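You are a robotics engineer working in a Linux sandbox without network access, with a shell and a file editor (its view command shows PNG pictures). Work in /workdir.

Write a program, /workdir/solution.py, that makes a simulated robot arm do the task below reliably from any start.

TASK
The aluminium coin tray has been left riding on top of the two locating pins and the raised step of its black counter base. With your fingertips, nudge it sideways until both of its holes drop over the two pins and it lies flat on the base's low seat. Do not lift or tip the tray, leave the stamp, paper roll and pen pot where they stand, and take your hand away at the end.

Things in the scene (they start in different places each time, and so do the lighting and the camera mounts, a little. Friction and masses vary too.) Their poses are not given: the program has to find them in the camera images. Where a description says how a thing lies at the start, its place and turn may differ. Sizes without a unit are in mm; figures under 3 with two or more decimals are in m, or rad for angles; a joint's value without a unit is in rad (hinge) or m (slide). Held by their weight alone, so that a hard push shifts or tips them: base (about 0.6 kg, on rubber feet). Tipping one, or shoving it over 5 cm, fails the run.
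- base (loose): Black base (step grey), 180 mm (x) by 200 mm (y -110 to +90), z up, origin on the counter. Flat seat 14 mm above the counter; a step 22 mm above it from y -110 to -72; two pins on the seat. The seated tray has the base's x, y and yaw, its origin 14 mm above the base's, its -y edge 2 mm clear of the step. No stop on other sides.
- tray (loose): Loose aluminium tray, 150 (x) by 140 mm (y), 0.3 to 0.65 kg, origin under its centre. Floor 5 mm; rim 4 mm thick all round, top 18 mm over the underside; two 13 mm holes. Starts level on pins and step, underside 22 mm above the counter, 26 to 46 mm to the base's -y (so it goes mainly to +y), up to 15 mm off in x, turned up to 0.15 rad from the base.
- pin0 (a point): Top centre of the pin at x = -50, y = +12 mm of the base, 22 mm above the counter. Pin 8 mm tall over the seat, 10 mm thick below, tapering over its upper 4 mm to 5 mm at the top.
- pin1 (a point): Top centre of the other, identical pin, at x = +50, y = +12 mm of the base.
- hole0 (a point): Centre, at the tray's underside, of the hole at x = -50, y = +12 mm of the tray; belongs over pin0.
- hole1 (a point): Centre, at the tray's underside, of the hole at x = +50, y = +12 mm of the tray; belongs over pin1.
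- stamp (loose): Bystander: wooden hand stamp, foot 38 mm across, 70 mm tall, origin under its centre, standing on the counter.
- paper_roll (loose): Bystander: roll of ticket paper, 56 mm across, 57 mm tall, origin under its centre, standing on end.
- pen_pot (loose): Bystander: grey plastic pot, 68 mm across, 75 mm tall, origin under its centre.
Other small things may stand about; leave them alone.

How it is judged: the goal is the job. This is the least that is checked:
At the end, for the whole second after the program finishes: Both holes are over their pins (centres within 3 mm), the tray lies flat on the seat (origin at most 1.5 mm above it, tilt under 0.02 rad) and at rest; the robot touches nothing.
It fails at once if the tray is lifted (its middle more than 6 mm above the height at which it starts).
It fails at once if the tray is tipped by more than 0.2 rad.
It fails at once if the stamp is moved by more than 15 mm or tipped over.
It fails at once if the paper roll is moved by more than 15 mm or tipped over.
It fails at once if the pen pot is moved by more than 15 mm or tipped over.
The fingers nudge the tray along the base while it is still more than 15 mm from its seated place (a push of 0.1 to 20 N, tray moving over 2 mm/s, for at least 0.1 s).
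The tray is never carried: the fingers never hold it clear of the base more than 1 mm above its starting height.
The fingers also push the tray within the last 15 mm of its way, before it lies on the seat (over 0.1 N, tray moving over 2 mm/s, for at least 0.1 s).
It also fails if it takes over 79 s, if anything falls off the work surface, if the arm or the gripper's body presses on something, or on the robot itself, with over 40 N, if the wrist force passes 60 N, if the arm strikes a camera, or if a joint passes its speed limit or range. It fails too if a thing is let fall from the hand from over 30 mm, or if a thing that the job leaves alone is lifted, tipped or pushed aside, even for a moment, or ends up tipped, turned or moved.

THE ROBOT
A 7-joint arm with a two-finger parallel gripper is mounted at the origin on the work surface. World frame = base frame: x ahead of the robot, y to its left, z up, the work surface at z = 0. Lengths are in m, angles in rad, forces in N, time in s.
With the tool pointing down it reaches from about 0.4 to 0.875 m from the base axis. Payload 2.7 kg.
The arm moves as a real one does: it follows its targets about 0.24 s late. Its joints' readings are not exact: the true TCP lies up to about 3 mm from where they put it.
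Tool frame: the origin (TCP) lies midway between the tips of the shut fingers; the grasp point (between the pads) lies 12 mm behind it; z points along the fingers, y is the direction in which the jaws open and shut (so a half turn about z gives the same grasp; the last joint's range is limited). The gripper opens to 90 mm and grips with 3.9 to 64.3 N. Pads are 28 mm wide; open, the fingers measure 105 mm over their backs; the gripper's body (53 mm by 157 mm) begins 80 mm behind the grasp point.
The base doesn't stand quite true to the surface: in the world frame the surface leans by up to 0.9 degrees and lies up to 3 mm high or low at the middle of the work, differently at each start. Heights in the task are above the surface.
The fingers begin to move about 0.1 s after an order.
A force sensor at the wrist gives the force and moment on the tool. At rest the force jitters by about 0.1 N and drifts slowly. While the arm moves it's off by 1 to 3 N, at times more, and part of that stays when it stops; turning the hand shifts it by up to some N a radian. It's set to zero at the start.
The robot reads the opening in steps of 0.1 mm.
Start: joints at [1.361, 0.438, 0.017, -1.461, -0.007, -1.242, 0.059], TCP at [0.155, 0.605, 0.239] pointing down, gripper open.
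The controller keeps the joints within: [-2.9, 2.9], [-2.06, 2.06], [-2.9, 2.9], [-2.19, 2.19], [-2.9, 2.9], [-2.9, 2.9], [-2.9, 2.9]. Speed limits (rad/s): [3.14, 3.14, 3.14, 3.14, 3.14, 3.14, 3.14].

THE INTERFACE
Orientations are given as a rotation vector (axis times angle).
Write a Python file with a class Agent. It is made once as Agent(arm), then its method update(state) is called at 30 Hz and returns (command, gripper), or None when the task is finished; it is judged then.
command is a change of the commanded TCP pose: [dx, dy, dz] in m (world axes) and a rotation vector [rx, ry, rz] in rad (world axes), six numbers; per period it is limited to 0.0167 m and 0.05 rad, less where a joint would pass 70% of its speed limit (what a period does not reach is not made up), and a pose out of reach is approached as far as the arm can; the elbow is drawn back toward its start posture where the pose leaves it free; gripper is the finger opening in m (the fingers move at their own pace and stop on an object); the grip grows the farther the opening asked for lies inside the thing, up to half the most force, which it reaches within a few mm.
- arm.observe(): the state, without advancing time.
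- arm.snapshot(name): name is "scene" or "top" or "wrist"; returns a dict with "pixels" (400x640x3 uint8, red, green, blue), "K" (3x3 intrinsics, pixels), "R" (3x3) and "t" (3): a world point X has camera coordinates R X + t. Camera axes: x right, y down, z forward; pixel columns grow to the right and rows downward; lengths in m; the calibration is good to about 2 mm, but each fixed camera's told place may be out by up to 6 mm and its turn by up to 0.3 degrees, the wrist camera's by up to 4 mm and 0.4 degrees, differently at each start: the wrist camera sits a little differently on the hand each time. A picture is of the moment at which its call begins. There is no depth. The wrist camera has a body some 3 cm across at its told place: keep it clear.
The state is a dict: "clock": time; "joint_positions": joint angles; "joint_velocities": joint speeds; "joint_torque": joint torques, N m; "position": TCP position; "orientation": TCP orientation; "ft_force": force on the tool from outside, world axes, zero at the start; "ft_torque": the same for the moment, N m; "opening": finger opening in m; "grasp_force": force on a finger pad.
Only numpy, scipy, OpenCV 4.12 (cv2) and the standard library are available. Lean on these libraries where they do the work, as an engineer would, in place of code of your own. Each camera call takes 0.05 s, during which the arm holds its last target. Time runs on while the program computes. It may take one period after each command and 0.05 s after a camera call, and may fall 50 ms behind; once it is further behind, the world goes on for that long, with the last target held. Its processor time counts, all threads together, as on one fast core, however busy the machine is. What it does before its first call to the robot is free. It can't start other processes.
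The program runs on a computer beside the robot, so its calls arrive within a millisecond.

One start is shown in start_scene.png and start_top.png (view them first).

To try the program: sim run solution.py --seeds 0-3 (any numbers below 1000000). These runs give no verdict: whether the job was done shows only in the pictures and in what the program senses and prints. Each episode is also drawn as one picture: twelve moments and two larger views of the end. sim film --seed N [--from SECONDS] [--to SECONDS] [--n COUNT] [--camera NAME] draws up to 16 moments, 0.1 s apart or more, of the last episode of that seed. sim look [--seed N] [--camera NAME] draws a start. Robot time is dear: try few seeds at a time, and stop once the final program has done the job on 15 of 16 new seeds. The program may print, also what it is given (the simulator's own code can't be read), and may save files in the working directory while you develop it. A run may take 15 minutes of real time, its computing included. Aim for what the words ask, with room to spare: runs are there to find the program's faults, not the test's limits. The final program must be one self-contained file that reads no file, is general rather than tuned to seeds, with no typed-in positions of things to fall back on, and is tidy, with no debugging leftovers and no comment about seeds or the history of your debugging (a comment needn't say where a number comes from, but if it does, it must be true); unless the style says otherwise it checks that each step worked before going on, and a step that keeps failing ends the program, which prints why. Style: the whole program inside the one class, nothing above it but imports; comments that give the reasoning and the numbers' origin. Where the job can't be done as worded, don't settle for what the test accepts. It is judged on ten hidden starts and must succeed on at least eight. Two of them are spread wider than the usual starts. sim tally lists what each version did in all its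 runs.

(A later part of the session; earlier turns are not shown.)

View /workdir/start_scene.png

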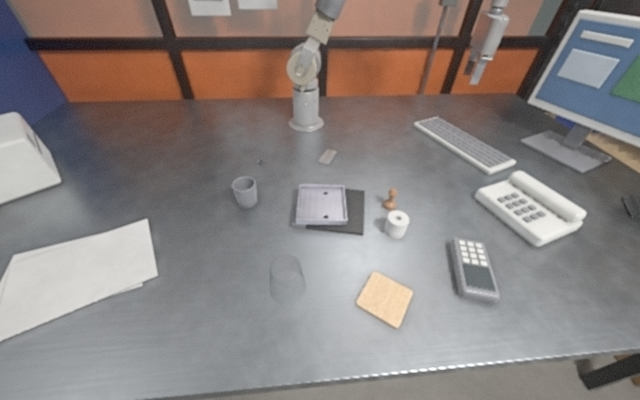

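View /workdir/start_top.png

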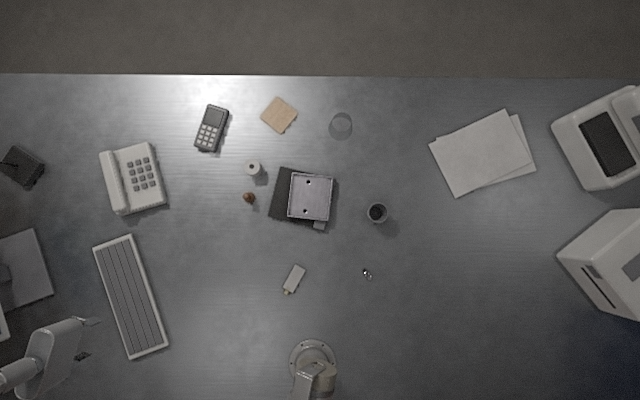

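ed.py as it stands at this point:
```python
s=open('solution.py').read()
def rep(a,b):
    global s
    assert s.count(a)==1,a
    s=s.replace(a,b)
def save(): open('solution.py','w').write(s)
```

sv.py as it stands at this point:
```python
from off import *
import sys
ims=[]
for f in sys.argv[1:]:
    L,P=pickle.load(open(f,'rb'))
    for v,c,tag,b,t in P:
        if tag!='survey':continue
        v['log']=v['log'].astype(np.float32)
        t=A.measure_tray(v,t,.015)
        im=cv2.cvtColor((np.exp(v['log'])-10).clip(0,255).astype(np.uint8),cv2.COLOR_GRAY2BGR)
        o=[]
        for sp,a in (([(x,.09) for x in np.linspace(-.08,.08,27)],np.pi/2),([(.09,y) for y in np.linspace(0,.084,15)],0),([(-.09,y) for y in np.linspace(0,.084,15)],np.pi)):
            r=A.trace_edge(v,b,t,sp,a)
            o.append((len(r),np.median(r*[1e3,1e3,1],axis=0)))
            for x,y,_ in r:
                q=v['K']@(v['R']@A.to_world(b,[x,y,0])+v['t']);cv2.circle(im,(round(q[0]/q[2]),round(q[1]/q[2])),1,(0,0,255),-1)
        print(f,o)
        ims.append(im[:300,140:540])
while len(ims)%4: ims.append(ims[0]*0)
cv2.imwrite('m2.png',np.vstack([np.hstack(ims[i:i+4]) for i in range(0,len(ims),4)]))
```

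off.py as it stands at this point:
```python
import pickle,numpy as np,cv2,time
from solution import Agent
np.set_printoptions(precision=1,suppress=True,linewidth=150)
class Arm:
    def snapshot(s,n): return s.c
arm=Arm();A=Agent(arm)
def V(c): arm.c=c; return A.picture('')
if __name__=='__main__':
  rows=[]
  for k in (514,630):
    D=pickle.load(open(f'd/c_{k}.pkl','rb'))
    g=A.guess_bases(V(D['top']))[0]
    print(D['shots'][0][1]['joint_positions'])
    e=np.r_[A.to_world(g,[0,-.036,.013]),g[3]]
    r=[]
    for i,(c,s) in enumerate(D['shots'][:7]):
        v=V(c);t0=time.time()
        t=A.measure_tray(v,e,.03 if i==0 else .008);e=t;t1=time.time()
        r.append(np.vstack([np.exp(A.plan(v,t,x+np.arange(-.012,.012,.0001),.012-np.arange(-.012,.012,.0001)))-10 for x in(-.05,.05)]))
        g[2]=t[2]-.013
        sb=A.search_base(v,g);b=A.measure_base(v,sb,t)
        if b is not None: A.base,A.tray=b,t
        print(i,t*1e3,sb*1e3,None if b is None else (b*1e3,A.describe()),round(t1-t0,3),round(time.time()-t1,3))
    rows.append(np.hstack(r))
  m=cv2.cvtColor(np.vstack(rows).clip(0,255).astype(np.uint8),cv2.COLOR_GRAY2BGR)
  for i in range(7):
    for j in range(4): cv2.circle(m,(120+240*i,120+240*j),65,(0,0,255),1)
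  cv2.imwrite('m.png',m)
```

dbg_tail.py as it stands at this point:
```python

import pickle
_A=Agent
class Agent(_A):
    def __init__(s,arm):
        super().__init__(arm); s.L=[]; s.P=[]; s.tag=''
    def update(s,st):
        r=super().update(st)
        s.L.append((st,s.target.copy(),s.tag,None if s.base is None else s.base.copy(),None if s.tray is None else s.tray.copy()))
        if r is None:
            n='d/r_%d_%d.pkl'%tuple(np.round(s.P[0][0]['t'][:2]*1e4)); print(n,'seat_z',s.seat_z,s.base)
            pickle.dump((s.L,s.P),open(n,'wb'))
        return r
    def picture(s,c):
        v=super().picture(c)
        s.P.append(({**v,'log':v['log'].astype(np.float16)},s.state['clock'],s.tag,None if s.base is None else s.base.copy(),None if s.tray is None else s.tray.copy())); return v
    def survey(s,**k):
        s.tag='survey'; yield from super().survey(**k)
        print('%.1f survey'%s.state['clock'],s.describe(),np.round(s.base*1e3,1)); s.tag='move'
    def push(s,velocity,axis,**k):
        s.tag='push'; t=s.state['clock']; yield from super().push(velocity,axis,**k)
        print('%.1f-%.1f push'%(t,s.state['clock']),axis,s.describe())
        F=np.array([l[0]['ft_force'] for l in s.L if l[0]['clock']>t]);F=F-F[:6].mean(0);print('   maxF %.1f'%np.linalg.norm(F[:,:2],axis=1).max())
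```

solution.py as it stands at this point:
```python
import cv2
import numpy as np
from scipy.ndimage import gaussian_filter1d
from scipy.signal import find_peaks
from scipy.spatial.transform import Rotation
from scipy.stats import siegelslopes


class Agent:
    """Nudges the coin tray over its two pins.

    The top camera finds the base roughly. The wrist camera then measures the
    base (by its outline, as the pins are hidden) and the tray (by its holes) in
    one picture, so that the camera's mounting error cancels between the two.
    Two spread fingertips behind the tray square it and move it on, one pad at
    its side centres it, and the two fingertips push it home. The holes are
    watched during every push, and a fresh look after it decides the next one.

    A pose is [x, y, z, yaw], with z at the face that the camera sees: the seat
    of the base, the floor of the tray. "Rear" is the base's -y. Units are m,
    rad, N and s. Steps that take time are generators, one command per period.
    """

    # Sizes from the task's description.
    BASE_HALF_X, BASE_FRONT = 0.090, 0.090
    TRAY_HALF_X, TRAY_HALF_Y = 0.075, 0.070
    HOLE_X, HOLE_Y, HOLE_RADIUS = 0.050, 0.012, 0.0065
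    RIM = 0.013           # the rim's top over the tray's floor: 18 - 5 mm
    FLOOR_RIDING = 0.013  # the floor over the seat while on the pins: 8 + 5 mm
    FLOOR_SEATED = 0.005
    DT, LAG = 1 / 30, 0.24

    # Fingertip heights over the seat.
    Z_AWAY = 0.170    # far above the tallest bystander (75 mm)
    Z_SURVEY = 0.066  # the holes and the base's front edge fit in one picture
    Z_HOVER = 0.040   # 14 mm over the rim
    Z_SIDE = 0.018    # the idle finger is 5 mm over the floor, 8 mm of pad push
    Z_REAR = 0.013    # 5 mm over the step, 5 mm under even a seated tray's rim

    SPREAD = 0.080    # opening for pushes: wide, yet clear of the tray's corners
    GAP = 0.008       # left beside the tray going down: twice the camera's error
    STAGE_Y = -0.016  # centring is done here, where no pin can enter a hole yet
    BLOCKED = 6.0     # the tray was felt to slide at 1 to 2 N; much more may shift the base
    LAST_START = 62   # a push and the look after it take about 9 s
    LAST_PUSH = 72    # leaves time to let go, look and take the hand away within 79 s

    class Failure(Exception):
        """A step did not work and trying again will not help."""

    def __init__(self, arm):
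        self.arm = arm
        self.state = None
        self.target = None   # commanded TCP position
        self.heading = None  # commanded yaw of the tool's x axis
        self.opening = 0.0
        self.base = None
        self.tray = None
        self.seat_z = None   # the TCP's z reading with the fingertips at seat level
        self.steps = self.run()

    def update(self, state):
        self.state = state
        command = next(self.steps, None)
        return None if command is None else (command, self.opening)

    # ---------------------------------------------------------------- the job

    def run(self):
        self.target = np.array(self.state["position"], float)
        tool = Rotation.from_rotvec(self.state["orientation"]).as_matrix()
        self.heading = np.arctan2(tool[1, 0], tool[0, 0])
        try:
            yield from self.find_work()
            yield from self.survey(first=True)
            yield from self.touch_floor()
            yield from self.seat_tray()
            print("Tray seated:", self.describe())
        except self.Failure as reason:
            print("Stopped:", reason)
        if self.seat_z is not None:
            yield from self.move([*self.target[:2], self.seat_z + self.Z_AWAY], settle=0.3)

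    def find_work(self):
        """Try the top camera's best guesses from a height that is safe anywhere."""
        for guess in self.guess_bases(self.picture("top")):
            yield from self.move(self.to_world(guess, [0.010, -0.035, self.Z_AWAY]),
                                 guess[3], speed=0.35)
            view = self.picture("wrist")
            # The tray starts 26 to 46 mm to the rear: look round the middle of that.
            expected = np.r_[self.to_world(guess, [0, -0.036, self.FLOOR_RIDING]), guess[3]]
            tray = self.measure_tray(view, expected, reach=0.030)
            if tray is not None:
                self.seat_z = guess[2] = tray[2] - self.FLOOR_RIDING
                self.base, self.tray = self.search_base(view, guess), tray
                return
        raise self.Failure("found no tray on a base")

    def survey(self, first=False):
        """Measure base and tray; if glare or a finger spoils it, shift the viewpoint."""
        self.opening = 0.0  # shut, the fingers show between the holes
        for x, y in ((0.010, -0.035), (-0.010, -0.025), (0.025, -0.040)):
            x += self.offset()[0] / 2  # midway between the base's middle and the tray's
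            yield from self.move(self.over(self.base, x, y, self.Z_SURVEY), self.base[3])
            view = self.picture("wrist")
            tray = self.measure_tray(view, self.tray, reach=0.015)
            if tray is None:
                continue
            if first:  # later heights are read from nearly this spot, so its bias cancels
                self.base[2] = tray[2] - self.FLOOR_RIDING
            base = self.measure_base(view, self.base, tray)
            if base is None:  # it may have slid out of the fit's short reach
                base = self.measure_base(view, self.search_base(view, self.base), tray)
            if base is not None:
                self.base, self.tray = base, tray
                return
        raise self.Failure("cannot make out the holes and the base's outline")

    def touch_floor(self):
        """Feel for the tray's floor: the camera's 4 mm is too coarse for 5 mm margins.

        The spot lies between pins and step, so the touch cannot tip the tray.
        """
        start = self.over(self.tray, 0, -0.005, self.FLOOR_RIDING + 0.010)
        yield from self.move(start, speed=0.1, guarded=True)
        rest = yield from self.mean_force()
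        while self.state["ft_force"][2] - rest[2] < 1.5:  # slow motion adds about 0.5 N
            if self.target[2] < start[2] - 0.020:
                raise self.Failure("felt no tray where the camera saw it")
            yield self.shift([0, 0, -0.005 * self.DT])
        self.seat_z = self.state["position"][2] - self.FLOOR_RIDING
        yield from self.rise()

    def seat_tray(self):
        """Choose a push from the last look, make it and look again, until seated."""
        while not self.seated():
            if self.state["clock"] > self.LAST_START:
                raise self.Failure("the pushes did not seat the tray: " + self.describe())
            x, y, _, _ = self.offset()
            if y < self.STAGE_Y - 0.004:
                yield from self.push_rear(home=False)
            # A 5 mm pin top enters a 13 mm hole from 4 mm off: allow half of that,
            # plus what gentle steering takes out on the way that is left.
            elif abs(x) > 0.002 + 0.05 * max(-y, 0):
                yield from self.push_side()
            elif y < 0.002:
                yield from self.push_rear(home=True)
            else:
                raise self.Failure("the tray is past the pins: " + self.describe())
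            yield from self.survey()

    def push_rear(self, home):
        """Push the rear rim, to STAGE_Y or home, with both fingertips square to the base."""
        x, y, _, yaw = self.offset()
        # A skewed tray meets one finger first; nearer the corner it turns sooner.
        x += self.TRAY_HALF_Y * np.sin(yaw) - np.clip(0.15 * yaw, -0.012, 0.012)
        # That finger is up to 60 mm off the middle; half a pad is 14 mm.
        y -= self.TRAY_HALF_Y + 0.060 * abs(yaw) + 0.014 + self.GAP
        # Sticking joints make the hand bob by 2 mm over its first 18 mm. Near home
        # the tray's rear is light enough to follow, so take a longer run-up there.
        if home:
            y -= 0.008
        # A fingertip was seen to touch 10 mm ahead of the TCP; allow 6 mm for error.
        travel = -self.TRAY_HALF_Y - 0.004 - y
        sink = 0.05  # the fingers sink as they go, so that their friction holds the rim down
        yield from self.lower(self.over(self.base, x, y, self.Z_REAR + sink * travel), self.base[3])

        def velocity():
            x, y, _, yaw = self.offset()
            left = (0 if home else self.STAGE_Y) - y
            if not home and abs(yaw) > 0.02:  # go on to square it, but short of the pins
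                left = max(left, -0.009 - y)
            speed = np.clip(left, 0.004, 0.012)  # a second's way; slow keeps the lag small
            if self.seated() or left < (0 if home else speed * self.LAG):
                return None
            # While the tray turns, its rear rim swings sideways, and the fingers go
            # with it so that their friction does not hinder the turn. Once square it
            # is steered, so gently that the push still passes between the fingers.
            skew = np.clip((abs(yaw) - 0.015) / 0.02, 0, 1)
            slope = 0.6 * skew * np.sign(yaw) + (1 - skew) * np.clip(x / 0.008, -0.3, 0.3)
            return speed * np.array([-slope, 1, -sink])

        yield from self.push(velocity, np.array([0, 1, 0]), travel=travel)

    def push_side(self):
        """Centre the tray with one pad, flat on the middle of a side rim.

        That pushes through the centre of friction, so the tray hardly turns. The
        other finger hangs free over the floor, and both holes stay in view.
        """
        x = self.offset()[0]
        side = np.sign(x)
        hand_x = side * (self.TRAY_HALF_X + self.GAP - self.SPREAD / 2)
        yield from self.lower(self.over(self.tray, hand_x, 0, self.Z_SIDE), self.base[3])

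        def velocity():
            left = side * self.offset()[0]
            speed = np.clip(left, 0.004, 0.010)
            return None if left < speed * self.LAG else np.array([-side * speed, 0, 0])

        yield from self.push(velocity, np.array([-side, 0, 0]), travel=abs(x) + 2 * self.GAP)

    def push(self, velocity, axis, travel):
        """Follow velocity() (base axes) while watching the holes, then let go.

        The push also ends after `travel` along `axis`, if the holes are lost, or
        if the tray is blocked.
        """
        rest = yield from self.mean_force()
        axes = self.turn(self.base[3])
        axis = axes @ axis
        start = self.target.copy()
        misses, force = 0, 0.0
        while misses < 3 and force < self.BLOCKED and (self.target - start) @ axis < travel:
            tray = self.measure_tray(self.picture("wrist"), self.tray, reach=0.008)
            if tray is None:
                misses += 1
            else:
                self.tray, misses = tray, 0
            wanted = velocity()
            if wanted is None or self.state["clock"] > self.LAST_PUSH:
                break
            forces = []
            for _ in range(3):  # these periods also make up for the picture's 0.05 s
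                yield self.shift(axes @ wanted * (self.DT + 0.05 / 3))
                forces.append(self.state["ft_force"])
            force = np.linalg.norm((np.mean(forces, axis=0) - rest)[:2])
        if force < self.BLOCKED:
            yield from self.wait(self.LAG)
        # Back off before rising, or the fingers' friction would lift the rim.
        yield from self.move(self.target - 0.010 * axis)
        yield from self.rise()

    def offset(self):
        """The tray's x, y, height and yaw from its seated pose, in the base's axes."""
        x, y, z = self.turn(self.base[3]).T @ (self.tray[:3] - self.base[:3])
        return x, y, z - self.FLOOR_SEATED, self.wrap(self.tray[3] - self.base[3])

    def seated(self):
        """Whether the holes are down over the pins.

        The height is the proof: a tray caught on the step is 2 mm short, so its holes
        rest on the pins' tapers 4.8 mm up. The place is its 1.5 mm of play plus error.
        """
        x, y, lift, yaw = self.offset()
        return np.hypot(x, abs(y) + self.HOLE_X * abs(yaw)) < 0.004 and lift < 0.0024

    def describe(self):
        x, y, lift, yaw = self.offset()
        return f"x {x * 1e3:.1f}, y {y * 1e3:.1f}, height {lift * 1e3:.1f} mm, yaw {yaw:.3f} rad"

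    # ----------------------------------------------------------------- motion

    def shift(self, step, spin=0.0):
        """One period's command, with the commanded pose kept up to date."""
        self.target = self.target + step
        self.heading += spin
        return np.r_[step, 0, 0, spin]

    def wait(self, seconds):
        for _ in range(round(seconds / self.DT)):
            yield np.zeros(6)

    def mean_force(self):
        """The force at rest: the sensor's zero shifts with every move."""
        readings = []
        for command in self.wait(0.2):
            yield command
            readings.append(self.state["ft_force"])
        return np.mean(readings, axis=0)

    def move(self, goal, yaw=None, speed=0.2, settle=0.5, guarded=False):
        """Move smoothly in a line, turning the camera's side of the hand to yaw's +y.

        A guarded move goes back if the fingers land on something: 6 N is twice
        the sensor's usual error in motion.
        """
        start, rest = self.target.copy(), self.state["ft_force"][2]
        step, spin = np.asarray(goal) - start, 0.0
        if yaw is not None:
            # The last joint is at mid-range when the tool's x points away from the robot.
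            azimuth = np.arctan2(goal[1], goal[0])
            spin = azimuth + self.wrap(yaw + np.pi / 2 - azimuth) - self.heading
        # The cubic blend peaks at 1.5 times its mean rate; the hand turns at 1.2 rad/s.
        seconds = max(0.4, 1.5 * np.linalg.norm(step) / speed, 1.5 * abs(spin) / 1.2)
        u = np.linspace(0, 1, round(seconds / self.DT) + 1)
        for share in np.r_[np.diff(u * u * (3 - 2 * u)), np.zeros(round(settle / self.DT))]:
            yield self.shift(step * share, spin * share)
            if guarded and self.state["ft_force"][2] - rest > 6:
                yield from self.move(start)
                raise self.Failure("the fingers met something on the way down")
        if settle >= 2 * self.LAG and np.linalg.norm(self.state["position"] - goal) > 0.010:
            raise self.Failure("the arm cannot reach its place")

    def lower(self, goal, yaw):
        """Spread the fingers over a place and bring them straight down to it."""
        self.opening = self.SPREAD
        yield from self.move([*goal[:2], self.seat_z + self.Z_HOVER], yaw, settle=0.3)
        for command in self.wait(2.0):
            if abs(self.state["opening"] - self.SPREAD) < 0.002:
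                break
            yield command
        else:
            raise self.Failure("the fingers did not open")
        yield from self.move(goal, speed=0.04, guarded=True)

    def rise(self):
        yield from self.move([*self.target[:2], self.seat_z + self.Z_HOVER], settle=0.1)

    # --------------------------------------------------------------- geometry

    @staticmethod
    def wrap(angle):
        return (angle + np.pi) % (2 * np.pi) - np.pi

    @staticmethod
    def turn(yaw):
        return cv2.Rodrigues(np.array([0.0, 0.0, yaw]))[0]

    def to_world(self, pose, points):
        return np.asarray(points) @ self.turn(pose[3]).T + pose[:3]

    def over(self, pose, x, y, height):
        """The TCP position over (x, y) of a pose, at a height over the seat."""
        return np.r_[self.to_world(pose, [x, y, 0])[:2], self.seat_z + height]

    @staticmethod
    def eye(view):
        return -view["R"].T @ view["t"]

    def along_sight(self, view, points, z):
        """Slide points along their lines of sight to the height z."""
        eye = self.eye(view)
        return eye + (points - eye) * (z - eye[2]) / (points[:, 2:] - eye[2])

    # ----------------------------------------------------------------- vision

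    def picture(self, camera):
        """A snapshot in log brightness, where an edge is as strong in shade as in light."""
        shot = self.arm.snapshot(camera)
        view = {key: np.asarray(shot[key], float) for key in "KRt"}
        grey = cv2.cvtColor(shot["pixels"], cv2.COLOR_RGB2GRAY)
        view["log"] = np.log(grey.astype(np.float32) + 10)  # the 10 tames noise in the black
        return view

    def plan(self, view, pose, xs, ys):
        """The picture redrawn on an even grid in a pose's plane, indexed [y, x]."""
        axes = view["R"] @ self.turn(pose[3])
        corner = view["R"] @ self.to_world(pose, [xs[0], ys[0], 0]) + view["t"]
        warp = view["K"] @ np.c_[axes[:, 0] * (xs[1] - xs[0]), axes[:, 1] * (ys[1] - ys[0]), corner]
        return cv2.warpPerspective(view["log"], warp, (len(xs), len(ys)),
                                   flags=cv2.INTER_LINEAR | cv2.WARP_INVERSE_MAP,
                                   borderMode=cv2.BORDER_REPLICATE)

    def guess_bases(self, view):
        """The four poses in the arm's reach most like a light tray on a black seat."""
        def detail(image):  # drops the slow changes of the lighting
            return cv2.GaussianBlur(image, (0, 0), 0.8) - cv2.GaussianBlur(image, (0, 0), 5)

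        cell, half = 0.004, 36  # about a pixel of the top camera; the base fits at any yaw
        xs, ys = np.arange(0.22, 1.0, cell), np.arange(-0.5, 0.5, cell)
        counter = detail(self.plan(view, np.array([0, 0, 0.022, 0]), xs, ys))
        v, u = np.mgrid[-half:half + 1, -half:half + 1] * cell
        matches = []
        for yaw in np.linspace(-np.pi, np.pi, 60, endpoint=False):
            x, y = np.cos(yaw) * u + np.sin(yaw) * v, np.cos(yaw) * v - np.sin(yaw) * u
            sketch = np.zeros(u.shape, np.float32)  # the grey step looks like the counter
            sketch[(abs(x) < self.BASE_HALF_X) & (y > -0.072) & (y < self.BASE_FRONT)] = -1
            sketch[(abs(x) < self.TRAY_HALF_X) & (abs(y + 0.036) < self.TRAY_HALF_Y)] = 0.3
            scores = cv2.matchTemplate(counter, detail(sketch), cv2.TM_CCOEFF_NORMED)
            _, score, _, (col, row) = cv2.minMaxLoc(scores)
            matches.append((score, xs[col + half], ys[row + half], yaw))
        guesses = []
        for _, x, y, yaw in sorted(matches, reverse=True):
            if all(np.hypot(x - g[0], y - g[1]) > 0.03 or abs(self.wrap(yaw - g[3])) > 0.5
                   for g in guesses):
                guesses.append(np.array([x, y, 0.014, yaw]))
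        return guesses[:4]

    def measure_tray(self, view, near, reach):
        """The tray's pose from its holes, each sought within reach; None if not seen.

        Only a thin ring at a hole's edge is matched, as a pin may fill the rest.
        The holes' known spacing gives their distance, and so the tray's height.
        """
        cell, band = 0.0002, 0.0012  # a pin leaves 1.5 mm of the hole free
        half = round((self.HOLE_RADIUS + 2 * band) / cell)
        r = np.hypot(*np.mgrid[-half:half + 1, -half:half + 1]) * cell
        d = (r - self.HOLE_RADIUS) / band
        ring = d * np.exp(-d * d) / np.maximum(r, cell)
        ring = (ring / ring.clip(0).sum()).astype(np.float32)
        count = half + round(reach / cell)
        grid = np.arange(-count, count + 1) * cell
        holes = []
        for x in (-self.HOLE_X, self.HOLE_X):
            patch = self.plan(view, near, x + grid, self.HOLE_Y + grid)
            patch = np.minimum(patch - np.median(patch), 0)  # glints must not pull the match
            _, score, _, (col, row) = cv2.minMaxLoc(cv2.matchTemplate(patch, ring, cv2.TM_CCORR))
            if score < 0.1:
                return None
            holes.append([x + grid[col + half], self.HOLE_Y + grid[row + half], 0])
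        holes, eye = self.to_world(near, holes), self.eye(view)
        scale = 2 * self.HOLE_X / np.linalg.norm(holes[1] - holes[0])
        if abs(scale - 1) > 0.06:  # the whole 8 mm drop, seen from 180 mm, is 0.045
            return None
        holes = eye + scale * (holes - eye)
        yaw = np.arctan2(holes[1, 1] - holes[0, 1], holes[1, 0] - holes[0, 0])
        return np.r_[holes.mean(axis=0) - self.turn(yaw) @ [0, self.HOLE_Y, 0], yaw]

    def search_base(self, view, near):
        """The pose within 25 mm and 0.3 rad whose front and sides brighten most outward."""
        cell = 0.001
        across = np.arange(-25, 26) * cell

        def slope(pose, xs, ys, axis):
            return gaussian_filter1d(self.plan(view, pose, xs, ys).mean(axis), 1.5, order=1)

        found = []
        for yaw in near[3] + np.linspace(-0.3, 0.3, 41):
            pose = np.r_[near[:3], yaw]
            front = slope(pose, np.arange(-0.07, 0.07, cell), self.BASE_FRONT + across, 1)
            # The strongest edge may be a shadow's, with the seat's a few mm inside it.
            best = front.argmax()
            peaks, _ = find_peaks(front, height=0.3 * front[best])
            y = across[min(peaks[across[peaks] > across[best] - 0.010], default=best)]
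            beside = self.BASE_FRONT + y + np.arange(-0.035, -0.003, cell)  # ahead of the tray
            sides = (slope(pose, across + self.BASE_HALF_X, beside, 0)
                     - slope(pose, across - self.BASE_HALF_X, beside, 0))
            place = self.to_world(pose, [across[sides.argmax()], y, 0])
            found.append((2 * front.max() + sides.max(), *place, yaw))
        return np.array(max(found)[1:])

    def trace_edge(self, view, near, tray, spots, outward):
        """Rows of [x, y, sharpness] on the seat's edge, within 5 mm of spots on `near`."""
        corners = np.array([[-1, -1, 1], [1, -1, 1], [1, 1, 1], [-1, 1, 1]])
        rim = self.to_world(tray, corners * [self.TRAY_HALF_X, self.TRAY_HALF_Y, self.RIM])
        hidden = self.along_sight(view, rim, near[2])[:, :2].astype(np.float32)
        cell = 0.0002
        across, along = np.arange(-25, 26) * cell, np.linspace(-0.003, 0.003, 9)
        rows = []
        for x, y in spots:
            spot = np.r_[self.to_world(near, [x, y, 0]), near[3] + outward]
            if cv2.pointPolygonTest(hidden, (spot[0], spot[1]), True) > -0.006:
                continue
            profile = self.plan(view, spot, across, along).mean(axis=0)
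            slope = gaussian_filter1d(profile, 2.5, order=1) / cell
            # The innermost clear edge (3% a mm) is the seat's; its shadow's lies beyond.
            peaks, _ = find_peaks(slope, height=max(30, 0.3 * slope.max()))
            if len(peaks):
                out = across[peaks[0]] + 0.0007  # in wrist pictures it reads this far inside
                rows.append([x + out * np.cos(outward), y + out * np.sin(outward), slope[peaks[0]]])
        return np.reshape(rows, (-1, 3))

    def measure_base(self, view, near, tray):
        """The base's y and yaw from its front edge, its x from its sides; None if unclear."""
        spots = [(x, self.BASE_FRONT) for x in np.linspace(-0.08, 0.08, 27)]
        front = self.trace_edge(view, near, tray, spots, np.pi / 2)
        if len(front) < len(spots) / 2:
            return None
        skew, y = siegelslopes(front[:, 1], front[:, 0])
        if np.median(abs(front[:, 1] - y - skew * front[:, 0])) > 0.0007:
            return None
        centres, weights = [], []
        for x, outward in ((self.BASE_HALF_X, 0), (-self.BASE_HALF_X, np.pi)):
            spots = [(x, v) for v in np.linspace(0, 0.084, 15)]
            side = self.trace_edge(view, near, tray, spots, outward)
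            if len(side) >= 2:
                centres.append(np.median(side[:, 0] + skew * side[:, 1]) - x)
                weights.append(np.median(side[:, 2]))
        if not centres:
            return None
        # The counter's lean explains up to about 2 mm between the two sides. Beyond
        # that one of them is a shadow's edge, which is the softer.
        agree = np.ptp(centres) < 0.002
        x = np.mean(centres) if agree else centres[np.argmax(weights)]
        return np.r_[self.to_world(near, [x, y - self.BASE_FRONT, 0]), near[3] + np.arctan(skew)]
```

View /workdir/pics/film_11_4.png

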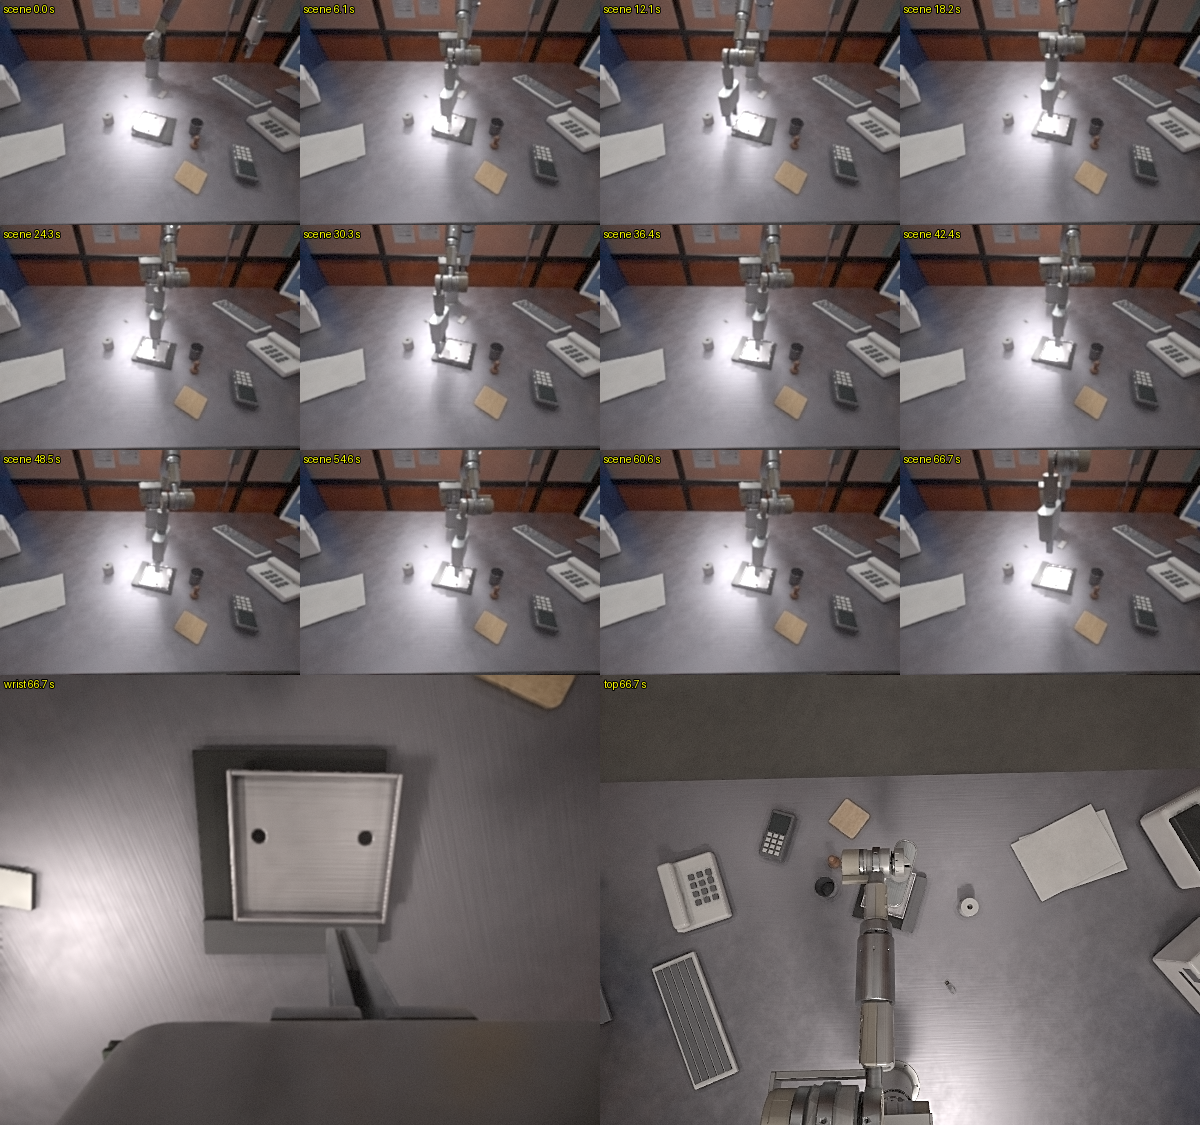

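```bash
cd /workdir; rm -f d/r_-345_5393.pkl d/r_-143_5769.pkl; python3 - <<'E'
import ed
from ed import rep
rep('''            base = self.measure_base(view, self.base, tray)
            if base is None:  # it may have slid out of the fit's short reach
                base = self.measure_base(view, self.search_base(view, self.base), tray)
''','''            # Sought afresh each time: it is loose, and no error should carry over.
            base = self.measure_base(view, self.search_base(view, self.base), tray)
''')
rep("np.arange(-0.035, -0.003, cell)","np.arange(-0.014, -0.002, cell)")
rep("(3% a mm)","(5% a mm)")
rep("max(30, 0.3","max(50, 0.3")
rep('''        if not centres:
''','''        if max(weights, default=0) < 120:  # a side free of shadow reads 200 or more
''')
ed.save()
E
cat > pert.py <<'E'
from off import *
import glob
rng=np.random.default_rng(0)
for f in sorted(glob.glob('d/r_*.pkl')):
    L,P=pickle.load(open(f,'rb'));B=L[-1][3]
    for v,c,tag,b,t in P:
        if tag!='survey':continue
        v['log']=v['log'].astype(np.float32)
        t=A.measure_tray(v,t,.015);E=[];n=0
        for k in range(12):
            p=B+rng.uniform(-1,1,4)*[.015,.015,0,.15]
            r=A.measure_base(v,A.search_base(v,p),t)
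            if r is None:n+=1
            else:E.append(np.r_[A.turn(B[3]).T@(r-B)[:3],r[3]-B[3]][[0,1,3]]*1e3)
        nz=A.trace_edge(v,B,t,[(x,.082) for x in np.linspace(-.07,.07,20)],0)
        print(f,n,np.min(E,0),np.max(E,0),'noise',len(nz),nz[:,2].max(initial=0).round())
E
python3 pert.py
```

```text
d/r_-191_5619.pkl 0 [-0.5  0.1  0.8] [-0.4  0.2  3.1] noise 0 0.0
d/r_-191_5619.pkl 0 [-0.6 -0.  -0.2] [-0.4  0.1  2.2] noise 0 0.0
d/r_-191_5619.pkl 0 [ 0.  -0.1 -1.4] [0.4 0.1 5. ] noise 0 0.0
d/r_-191_5619.pkl 9 [-0.  -0.1 -0.5] [0.1 0.  1.7] noise 0 0.0
d/r_-262_5536.pkl 0 [-0.3  0.  -1.8] [-0.   0.1  2.1] noise 0 0.0
d/r_-262_5536.pkl 4 [ 0.1 -1.   5.3] [ 0.5 -0.4 12.1] noise 0 0.0
d/r_-262_5536.pkl 1 [ 0.   0.1 -2.5] [0.2 0.2 2. ] noise 0 0.0
d/r_-262_5536.pkl 6 [-0.2  0.1 -3.3] [-0.   0.2 -0.6] noise 0 0.0
d/r_-305_5591.pkl 0 [0.2 0.2 1.1] [0.6 0.4 6.7] noise 0 0.0
d/r_-305_5591.pkl 0 [ 0.1 -0.   0.4] [ 0.9  0.9 13.6] noise 0 0.0
d/r_-305_5591.pkl 0 [0.  0.1 0.8] [0.3 0.2 3.6] noise 0 0.0
d/r_-305_5591.pkl 2 [-0.1  0.  -0.3] [0.  0.1 0.5] noise 11 84.0
d/r_-376_5621.pkl 0 [ 0.3 -0.  -0.7] [0.4 0.1 0.3] noise 0 0.0
d/r_-376_5621.pkl 1 [ 0.3 -0.1 -1.9] [0.7 0.  2.7] noise 0 0.0
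d/r_-376_5621.pkl 10 [ 0.1 -0.  -0.3] [ 0.2 -0.  -0.2] noise 0 0.0
d/r_-411_5743.pkl 0 [ 1.   0.  -2.9] [ 1.2  0.1 -0.1] noise 0 0.0
d/r_-411_5743.pkl 0 [ 1.   0.  -2.3] [1.2 0.1 0.9] noise 0 0.0
d/r_-411_5743.pkl 0 [-0.2 -0.1 -5.1] [2.2 0.  0.1] noise 0 0.0
d/r_-411_5743.pkl 0 [-0.2 -0.1 -3.3] [0.  0.1 1. ] noise 0 0.0
d/r_52_5519.pkl 0 [ 0.3 -0.1  1. ] [0.4 0.  3.7] noise 0 0.0
d/r_52_5519.pkl 0 [0.4 0.1 0.7] [0.6 0.2 2.5] noise 0 0.0
d/r_52_5519.pkl 9 [-0.1  0.  -2.2] [-0.   0.1 -0.9] noise 0 0.0
```

```bash
cd /workdir; python3 - <<'E'
import ed
from ed import rep
rep("self.search_base(view, guess)","self.search_base(view, guess, tray)")
rep("self.search_base(view, self.base)","self.search_base(view, self.base, tray)")
rep('''    def search_base(self, view, near):''','''    def covered(self, view, tray, z):
        """The corners of what the tray's rim hides from the camera at the height z."""
        corners = np.array([[-1, -1, 1], [1, -1, 1], [1, 1, 1], [-1, 1, 1]])
        rim = self.to_world(tray, corners * [self.TRAY_HALF_X, self.TRAY_HALF_Y, self.RIM])
        return self.along_sight(view, rim, z)

    def search_base(self, view, near, tray):''')
rep('''        corners = np.array([[-1, -1, 1], [1, -1, 1], [1, 1, 1], [-1, 1, 1]])
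        rim = self.to_world(tray, corners * [self.TRAY_HALF_X, self.TRAY_HALF_Y, self.RIM])
        hidden = self.along_sight(view, rim, near[2])[:, :2]''','''        hidden = self.covered(view, tray, near[2])[:, :2]''')
rep('''        found = []
''','''        hidden = self.covered(view, tray, near[2]) - near[:3]
        found = []
''')
rep('''            # The strongest edge may''','''            tray_front = (hidden @ self.turn(yaw))[:, 1].max()
            front[self.BASE_FRONT + across < tray_front + 0.002] = 0  # its rim has edges too
            # The strongest edge may''')
ed.save()
E
sed -i 's/A.search_base(v,p)/A.search_base(v,p,t)/' pert.py; sed -i 's/A.search_base(v,g)/A.search_base(v,g,t)/' off.py; python3 pert.py
sed -i "s/pickle.dump((s.L,s.P)/pickle.dump((s.L,[p for p in s.P if p[2]!='push'])/" dbg_tail.py
cat solution.py dbg_tail.py > dbg.py; (cat dbg.py; tail -6 miss.py) > m2.py; mv m2.py miss.py; tail -8 miss.py
```

```text
d/r_-191_5619.pkl 0 [-0.5  0.1  0.8] [-0.4  0.2  3.1] noise 0 0.0
d/r_-191_5619.pkl 0 [-0.6 -0.  -0.2] [-0.4  0.1  2.2] noise 0 0.0
d/r_-191_5619.pkl 0 [ 0.  -0.1 -1.4] [0.4 0.1 5. ] noise 0 0.0
d/r_-191_5619.pkl 0 [-0.1 -0.1 -0.5] [0.1 0.1 3.9] noise 0 0.0
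d/r_-262_5536.pkl 0 [-0.3  0.  -1.8] [-0.   0.1  2.1] noise 0 0.0
d/r_-262_5536.pkl 3 [ 0.1 -1.   5.3] [ 0.5 -0.4 12.8] noise 0 0.0
d/r_-262_5536.pkl 0 [ 0.   0.1 -2.5] [0.2 0.2 2. ] noise 0 0.0
d/r_-262_5536.pkl 0 [-0.2  0.1 -3.3] [-0.   0.2 -0.6] noise 0 0.0
d/r_-305_5591.pkl 0 [0.2 0.2 1.1] [0.6 0.4 6.7] noise 0 0.0
d/r_-305_5591.pkl 0 [ 0.1 -0.   0.4] [ 0.9  0.9 13.6] noise 0 0.0
d/r_-305_5591.pkl 0 [0.  0.1 0.8] [0.3 0.2 3.6] noise 0 0.0
d/r_-305_5591.pkl 2 [-0.1  0.  -0.3] [0.  0.1 0.5] noise 11 84.0
d/r_-376_5621.pkl 0 [ 0.3 -0.  -0.7] [0.4 0.1 0.3] noise 0 0.0
d/r_-376_5621.pkl 0 [ 0.3 -0.1 -1.9] [0.7 0.  2.7] noise 0 0.0
d/r_-376_5621.pkl 0 [-0.  -0.1 -1.4] [0.2 0.  0.1] noise 0 0.0
d/r_-411_5743.pkl 0 [ 1.   0.  -2.9] [ 1.2  0.1 -0.1] noise 0 0.0
d/r_-411_5743.pkl 0 [ 1.   0.  -2.3] [1.2 0.1 0.9] noise 0 0.0
d/r_-411_5743.pkl 0 [-0.2 -0.1 -5.1] [2.2 0.  0.1] noise 0 0.0
d/r_-411_5743.pkl 0 [-0.2 -0.1 -3.3] [0.  0.1 1. ] noise 0 0.0
d/r_52_5519.pkl 0 [ 0.3 -0.1  1. ] [0.4 0.  3.7] noise 0 0.0
d/r_52_5519.pkl 0 [0.4 0.1 0.7] [0.6 0.2 2.5] noise 0 0.0
d/r_52_5519.pkl 0 [-0.1 -0.  -2.2] [ 0.   0.2 -0.3] noise 0 0.0
        print('%.1f-%.1f push'%(t,s.state['clock']),axis,s.describe())
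        F=np.array([l[0]['ft_force'] for l in s.L if l[0]['clock']>t]);F=F-F[:6].mean(0);print('   maxF %.1f'%np.linalg.norm(F[:,:2],axis=1).max())
    def push_rear(s,home):
        if home and not hasattr(s,'bad'):
            s.bad=1
            s.base[:3]=s.to_world(s.base,[0.007,0,0])
            yield from s.push_side()
        yield from super().push_rear(home)
```

```bash
cd /workdir; sed -i 's/front\[:, 0\])) > 0.0007:/front[:, 0])) > 0.001:/' solution.py miss.py dbg.py; sim run miss.py --seeds 4
```

```text
seed 4: ran (43.68 s)
  peaks (forces smoothed over 0.04 s; joint_speed as a share of its limit): {'wrist_N': 6.36, 'joint_speed': 0.24}
  printed:
    5.2 survey x 3.0, y -38.3, height 8.0 mm, yaw -0.093 rad [ 594.1   11.9   14.8 -281.2]
    11.3-17.0 push [0 1 0] x -0.1, y -16.8, height 7.4 mm, yaw 0.005 rad
       maxF 1.6
    18.1 survey x 0.5, y -14.5, height 8.3 mm, yaw 0.008 rad [ 593.8   11.8   14.8 -280.1]
    20.3-24.9 push [1. 0. 0.] x -0.5, y -14.7, height 7.2 mm, yaw 0.004 rad
       maxF 1.1
    27.4-32.6 push [0 1 0] x -0.5, y 0.1, height 7.6 mm, yaw 0.004 rad
       maxF 1.5
    34.6 survey x 7.4, y 1.4, height 8.0 mm, yaw 0.006 rad [ 593.8   12.1   14.8 -280.1]
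    36.8-40.3 push [-1.  0.  0.] x 0.6, y -1.0, height 0.6 mm, yaw 0.024 rad
       maxF 0.9
    41.3 survey x -1.2, y -0.5, height -0.3 mm, yaw 0.009 rad [ 593.8   11.8   14.8 -280.9]
    Tray seated: x -1.2, y -0.5, height -0.3 mm, yaw 0.009 rad
    d/r_-143_5769.pkl seat_z 0.018132996361339575 [ 0.59381717  0.01182991  0.01484542 -0.2809017 ]
seed 4 drawn, picture: /workdir/pics/film_12_4.png
1 run
```

```bash
cd /workdir; python3 - <<'E'
import ed
from ed import rep
rep('''            return None if left < speed * self.LAG else np.array([-side * speed, 0, 0])
''','''            if self.seated() or left < speed * self.LAG:
                return None
            return np.array([-side * speed, 0, 0])
''')
ed.save()
E
sed -n 1,250p solution.py; sim run solution.py --seeds 100-103
```

```text
import cv2
import numpy as np
from scipy.ndimage import gaussian_filter1d
from scipy.signal import find_peaks
from scipy.spatial.transform import Rotation
from scipy.stats import siegelslopes


class Agent:
    """Nudges the coin tray over its two pins.

    The top camera finds the base roughly. The wrist camera then measures the
    base (by its outline, as the pins are hidden) and the tray (by its holes) in
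    one picture, so that the camera's mounting error cancels between the two.
    Two spread fingertips behind the tray square it and move it on, one pad at
    its side centres it, and the two fingertips push it home. The holes are
    watched during every push, and a fresh look after it decides the next one.

    A pose is [x, y, z, yaw], with z at the face that the camera sees: the seat
    of the base, the floor of the tray. "Rear" is the base's -y. Units are m,
    rad, N and s. Steps that take time are generators, one command per period.
    """

    # Sizes from the task's description.
    BASE_HALF_X, BASE_FRONT = 0.090, 0.090
    TRAY_HALF_X, TRAY_HALF_Y = 0.075, 0.070
    HOLE_X, HOLE_Y, HOLE_RADIUS = 0.050, 0.012, 0.0065
    RIM = 0.013           # the rim's top over the tray's floor: 18 - 5 mm
    FLOOR_RIDING = 0.013  # the floor over the seat while on the pins: 8 + 5 mm
    FLOOR_SEATED = 0.005
    DT, LAG = 1 / 30, 0.24

    # Fingertip heights over the seat.
    Z_AWAY = 0.170    # far above the tallest bystander (75 mm)
    Z_SURVEY = 0.066  # the holes and the base's front edge fit in one picture
    Z_HOVER = 0.040   # 14 mm over the rim
    Z_SIDE = 0.018    # the idle finger is 5 mm over the floor, 8 mm of pad push
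    Z_REAR = 0.013    # 5 mm over the step, 5 mm under even a seated tray's rim

    SPREAD = 0.080    # opening for pushes: wide, yet clear of the tray's corners
    GAP = 0.008       # left beside the tray going down: twice the camera's error
    STAGE_Y = -0.016  # centring is done here, where no pin can enter a hole yet
    BLOCKED = 6.0     # the tray was felt to slide at 1 to 2 N; much more may shift the base
    LAST_START = 62   # a push and the look after it take about 9 s
    LAST_PUSH = 72    # leaves time to let go, look and take the hand away within 79 s

    class Failure(Exception):
        """A step did not work and trying again will not help."""

    def __init__(self, arm):
        self.arm = arm
        self.state = None
        self.target = None   # commanded TCP position
        self.heading = None  # commanded yaw of the tool's x axis
        self.opening = 0.0
        self.base = None
        self.tray = None
        self.seat_z = None   # the TCP's z reading with the fingertips at seat level
        self.steps = self.run()

    def update(self, state):
        self.state = state
        command = next(self.steps, None)
        return None if command is None else (command, self.opening)

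    # ---------------------------------------------------------------- the job

    def run(self):
        self.target = np.array(self.state["position"], float)
        tool = Rotation.from_rotvec(self.state["orientation"]).as_matrix()
        self.heading = np.arctan2(tool[1, 0], tool[0, 0])
        try:
            yield from self.find_work()
            yield from self.survey(first=True)
            yield from self.touch_floor()
            yield from self.seat_tray()
            print("Tray seated:", self.describe())
        except self.Failure as reason:
            print("Stopped:", reason)
        if self.seat_z is not None:
            yield from self.move([*self.target[:2], self.seat_z + self.Z_AWAY], settle=0.3)

    def find_work(self):
        """Try the top camera's best guesses from a height that is safe anywhere."""
        for guess in self.guess_bases(self.picture("top")):
            yield from self.move(self.to_world(guess, [0.010, -0.035, self.Z_AWAY]),
                                 guess[3], speed=0.35)
            view = self.picture("wrist")
            # The tray starts 26 to 46 mm to the rear: look round the middle of that.
            expected = np.r_[self.to_world(guess, [0, -0.036, self.FLOOR_RIDING]), guess[3]]
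            tray = self.measure_tray(view, expected, reach=0.030)
            if tray is not None:
                self.seat_z = guess[2] = tray[2] - self.FLOOR_RIDING
                self.base, self.tray = self.search_base(view, guess, tray), tray
                return
        raise self.Failure("found no tray on a base")

    def survey(self, first=False):
        """Measure base and tray; if glare or a finger spoils it, shift the viewpoint."""
        self.opening = 0.0  # shut, the fingers show between the holes
        for x, y in ((0.010, -0.035), (-0.010, -0.025), (0.025, -0.040)):
            x += self.offset()[0] / 2  # midway between the base's middle and the tray's
            yield from self.move(self.over(self.base, x, y, self.Z_SURVEY), self.base[3])
            view = self.picture("wrist")
            tray = self.measure_tray(view, self.tray, reach=0.015)
            if tray is None:
                continue
            if first:  # later heights are read from nearly this spot, so its bias cancels
                self.base[2] = tray[2] - self.FLOOR_RIDING
            # Sought afresh each time: it is loose, and no error should carry over.
            base = self.measure_base(view, self.search_base(view, self.base, tray), tray)
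            if base is not None:
                self.base, self.tray = base, tray
                return
        raise self.Failure("cannot make out the holes and the base's outline")

    def touch_floor(self):
        """Feel for the tray's floor: the camera's 4 mm is too coarse for 5 mm margins.

        The spot lies between pins and step, so the touch cannot tip the tray.
        """
        start = self.over(self.tray, 0, -0.005, self.FLOOR_RIDING + 0.010)
        yield from self.move(start, speed=0.1, guarded=True)
        rest = yield from self.mean_force()
        while self.state["ft_force"][2] - rest[2] < 1.5:  # slow motion adds about 0.5 N
            if self.target[2] < start[2] - 0.020:
                raise self.Failure("felt no tray where the camera saw it")
            yield self.shift([0, 0, -0.005 * self.DT])
        self.seat_z = self.state["position"][2] - self.FLOOR_RIDING
        yield from self.rise()

    def seat_tray(self):
        """Choose a push from the last look, make it and look again, until seated."""
        while not self.seated():
            if self.state["clock"] > self.LAST_START:
                raise self.Failure("the pushes did not seat the tray: " + self.describe())
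            x, y, _, _ = self.offset()
            if y < self.STAGE_Y - 0.004:
                yield from self.push_rear(home=False)
            # A 5 mm pin top enters a 13 mm hole from 4 mm off: allow half of that,
            # plus what gentle steering takes out on the way that is left.
            elif abs(x) > 0.002 + 0.05 * max(-y, 0):
                yield from self.push_side()
            elif y < 0.002:
                yield from self.push_rear(home=True)
            else:
                raise self.Failure("the tray is past the pins: " + self.describe())
            yield from self.survey()

    def push_rear(self, home):
        """Push the rear rim, to STAGE_Y or home, with both fingertips square to the base."""
        x, y, _, yaw = self.offset()
        # A skewed tray meets one finger first; nearer the corner it turns sooner.
        x += self.TRAY_HALF_Y * np.sin(yaw) - np.clip(0.15 * yaw, -0.012, 0.012)
        # That finger is up to 60 mm off the middle; half a pad is 14 mm.
        y -= self.TRAY_HALF_Y + 0.060 * abs(yaw) + 0.014 + self.GAP
        # Sticking joints make the hand bob by 2 mm over its first 18 mm. Near home
        # the tray's rear is light enough to follow, so take a longer run-up there.
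        if home:
            y -= 0.008
        # A fingertip was seen to touch 10 mm ahead of the TCP; allow 6 mm for error.
        travel = -self.TRAY_HALF_Y - 0.004 - y
        sink = 0.05  # the fingers sink as they go, so that their friction holds the rim down
        yield from self.lower(self.over(self.base, x, y, self.Z_REAR + sink * travel), self.base[3])

        def velocity():
            x, y, _, yaw = self.offset()
            left = (0 if home else self.STAGE_Y) - y
            if not home and abs(yaw) > 0.02:  # go on to square it, but short of the pins
                left = max(left, -0.009 - y)
            speed = np.clip(left, 0.004, 0.012)  # a second's way; slow keeps the lag small
            if self.seated() or left < (0 if home else speed * self.LAG):
                return None
            # While the tray turns, its rear rim swings sideways, and the fingers go
            # with it so that their friction does not hinder the turn. Once square it
            # is steered, so gently that the push still passes between the fingers.
            skew = np.clip((abs(yaw) - 0.015) / 0.02, 0, 1)
            slope = 0.6 * skew * np.sign(yaw) + (1 - skew) * np.clip(x / 0.008, -0.3, 0.3)
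            return speed * np.array([-slope, 1, -sink])

        yield from self.push(velocity, np.array([0, 1, 0]), travel=travel)

    def push_side(self):
        """Centre the tray with one pad, flat on the middle of a side rim.

        That pushes through the centre of friction, so the tray hardly turns. The
        other finger hangs free over the floor, and both holes stay in view.
        """
        x = self.offset()[0]
        side = np.sign(x)
        hand_x = side * (self.TRAY_HALF_X + self.GAP - self.SPREAD / 2)
        yield from self.lower(self.over(self.tray, hand_x, 0, self.Z_SIDE), self.base[3])

        def velocity():
            left = side * self.offset()[0]
            speed = np.clip(left, 0.004, 0.010)
            if self.seated() or left < speed * self.LAG:
                return None
            return np.array([-side * speed, 0, 0])

        yield from self.push(velocity, np.array([-side, 0, 0]), travel=abs(x) + 2 * self.GAP)

    def push(self, velocity, axis, travel):
        """Follow velocity() (base axes) while watching the holes, then let go.

        The push also ends after `travel` along `axis`, if the holes are lost, or
        if the tray is blocked.
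        """
        rest = yield from self.mean_force()
        axes = self.turn(self.base[3])
        axis = axes @ axis
        start = self.target.copy()
        misses, force = 0, 0.0
        while misses < 3 and force < self.BLOCKED and (self.target - start) @ axis < travel:
            tray = self.measure_tray(self.picture("wrist"), self.tray, reach=0.008)
            if tray is None:
                misses += 1
            else:
                self.tray, misses = tray, 0
            wanted = velocity()
            if wanted is None or self.state["clock"] > self.LAST_PUSH:
                break
            forces = []
            for _ in range(3):  # these periods also make up for the picture's 0.05 s
                yield self.shift(axes @ wanted * (self.DT + 0.05 / 3))
                forces.append(self.state["ft_force"])
            force = np.linalg.norm((np.mean(forces, axis=0) - rest)[:2])
        if force < self.BLOCKED:
            yield from self.wait(self.LAG)
        # Back off before rising, or the fingers' friction would lift the rim.
        yield from self.move(self.target - 0.010 * axis)
        yield from self.rise()

    def offset(self):
        """The tray's x, y, height and yaw from its seated pose, in the base's axes."""
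        x, y, z = self.turn(self.base[3]).T @ (self.tray[:3] - self.base[:3])
        return x, y, z - self.FLOOR_SEATED, self.wrap(self.tray[3] - self.base[3])

    def seated(self):
        """Whether the holes are down over the pins.

        The height is the proof: a tray caught on the step is 2 mm short, so its holes
        rest on the pins' tapers 4.8 mm up. The place is its 1.5 mm of play plus error.
        """
        x, y, lift, yaw = self.offset()
        return np.hypot(x, abs(y) + self.HOLE_X * abs(yaw)) < 0.004 and lift < 0.0024

    def describe(self):
        x, y, lift, yaw = self.offset()
        return f"x {x * 1e3:.1f}, y {y * 1e3:.1f}, height {lift * 1e3:.1f} mm, yaw {yaw:.3f} rad"
seed 100: ran (36.55 s)
  peaks (forces smoothed over 0.04 s; joint_speed as a share of its limit): {'wrist_N': 6.96, 'joint_speed': 0.25}
  printed:
    Tray seated: x -0.3, y 1.1, height 0.3 mm, yaw 0.003 rad
seed 101: ran (36.23 s)
  peaks (forces smoothed over 0.04 s; joint_speed as a share of its limit): {'wrist_N': 5.16, 'joint_speed': 0.27}
  printed:
    Stopped: the tray is past the pins: x -0.9, y 12.5, height -0.4 mm, yaw 0.020 rad
seed 102: ran (27.17 s)
  peaks (forces smoothed over 0.04 s; joint_speed as a share of its limit): {'wrist_N': 7.13, 'joint_speed': 0.27}
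  printed:
    Tray seated: x -0.5, y -0.3, height 0.8 mm, yaw 0.011 rad
seed 103: ran (30.0 s)
  peaks (forces smoothed over 0.04 s; joint_speed as a share of its limit): {'wrist_N': 6.65, 'joint_speed': 0.35}
  printed:
    Tray seated: x -0.9, y 1.8, height -0.2 mm, yaw -0.007 rad
seed 100 drawn, picture: /workdir/pics/film_16_100.png
seed 101 drawn, picture: /workdir/pics/film_16_101.png
seed 102 drawn, picture: /workdir/pics/film_16_102.png
seed 103 drawn, picture: /workdir/pics/film_16_103.png
4 run
```

View /workdir/pics/film_16_101.png

```bash
cd /workdir; cat solution.py dbg_tail.py > dbg.py; sim run dbg.py --seeds 101; python3 sv.py $(ls -t d/r_*|head -1)
```

View /workdir/m2.png

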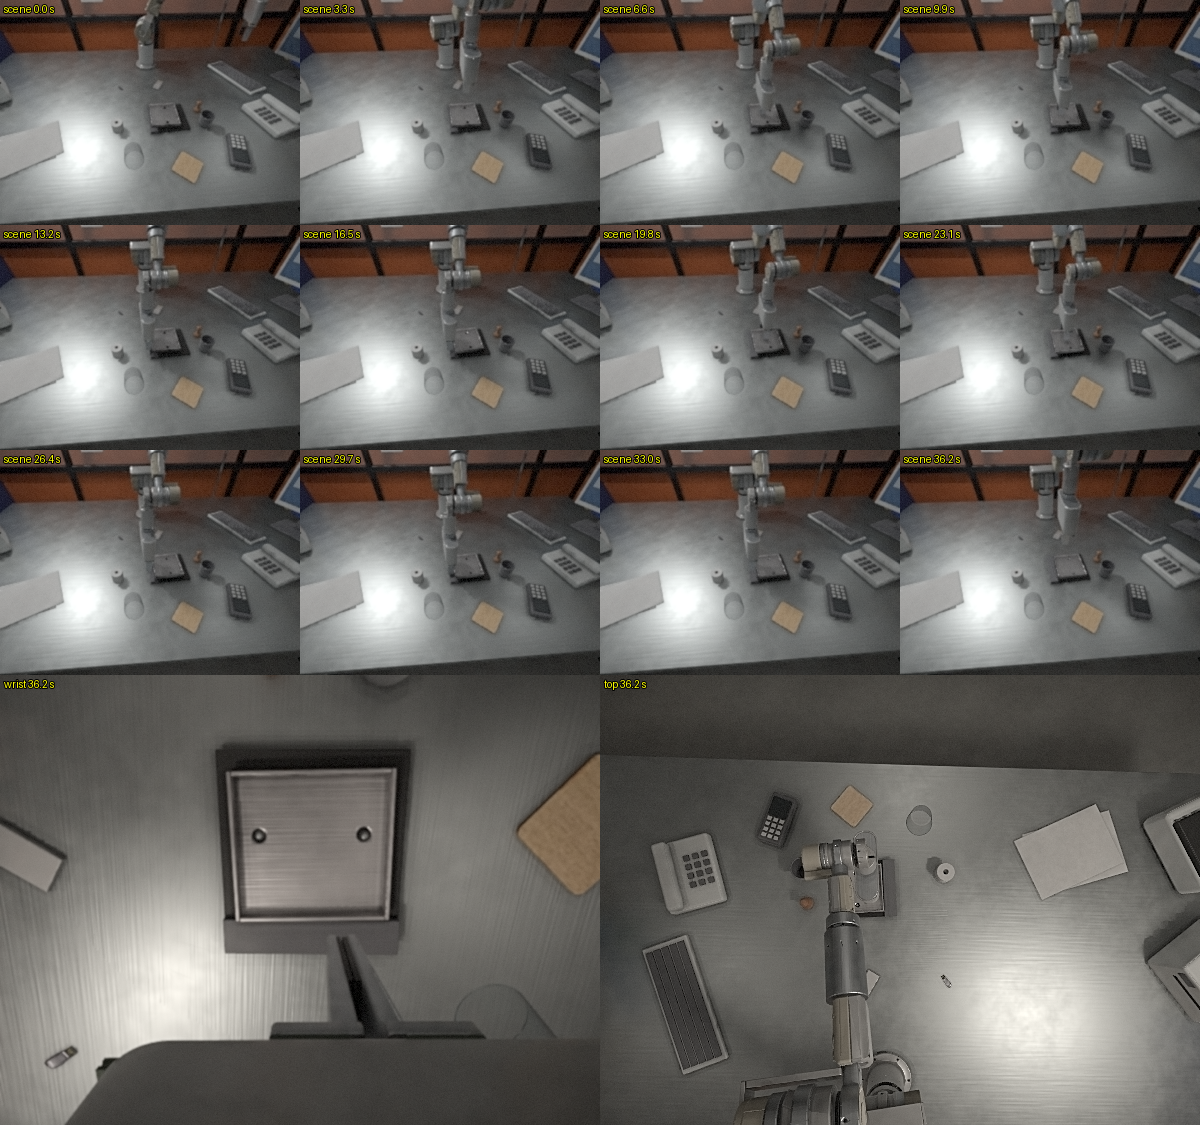

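```text
seed 101: ran (36.23 s)
  peaks (forces smoothed over 0.04 s; joint_speed as a share of its limit): {'wrist_N': 5.16, 'joint_speed': 0.27}
  printed:
    4.9 survey x -7.0, y -27.7, height 8.0 mm, yaw -0.042 rad [588.4  90.7  14.4  77.9]
    11.9-16.7 push [0 1 0] x -5.3, y -16.5, height 7.3 mm, yaw 0.008 rad
       maxF 1.0
    17.8 survey x -4.6, y -14.9, height 7.8 mm, yaw 0.007 rad [588.3  90.6  14.4  79.1]
    20.0-24.6 push [1. 0. 0.] x -0.7, y -14.2, height 8.9 mm, yaw 0.007 rad
       maxF 1.2
    25.5 survey x 0.6, y -15.4, height 8.4 mm, yaw 0.011 rad [588.3  90.6  14.4  79.1]
    27.9-32.8 push [0 1 0] x -1.2, y 0.2, height -0.9 mm, yaw 0.015 rad
       maxF 0.8
    33.8 survey x -0.9, y 12.5, height -0.4 mm, yaw 0.020 rad [589.1  78.4  14.4  73.5]
    Stopped: the tray is past the pins: x -0.9, y 12.5, height -0.4 mm, yaw 0.020 rad
    d/r_-460_5520.pkl seat_z 0.013379567759443598 [0.58907844 0.07842639 0.01444599 0.07350985]
seed 101 drawn, picture: /workdir/pics/film_17_101.png
1 run
d/r_-460_5520.pkl [(27, array([-0. , 87.3, 91.9])), (15, array([ 87.3,  42. , 310.8])), (6, array([-90.5,  69. , 260.7]))]
d/r_-460_5520.pkl [(27, array([ -0. ,  89.9, 162.6])), (15, array([ 89.3,  42. , 324.3])), (4, array([-89.5,  75. , 262. ]))]
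d/r_-460_5520.pkl [(27, array([ -0. ,  90.1, 184. ])), (4, array([ 89.4,  75. , 297.7])), (15, array([-89.5,  42. , 332.8]))]
d/r_-460_5520.pkl [(27, array([ -0. ,  89.7, 206.2])), (15, array([ 89.5,  42. , 326.6])), (15, array([-89.3,  42. , 310.6]))]
```

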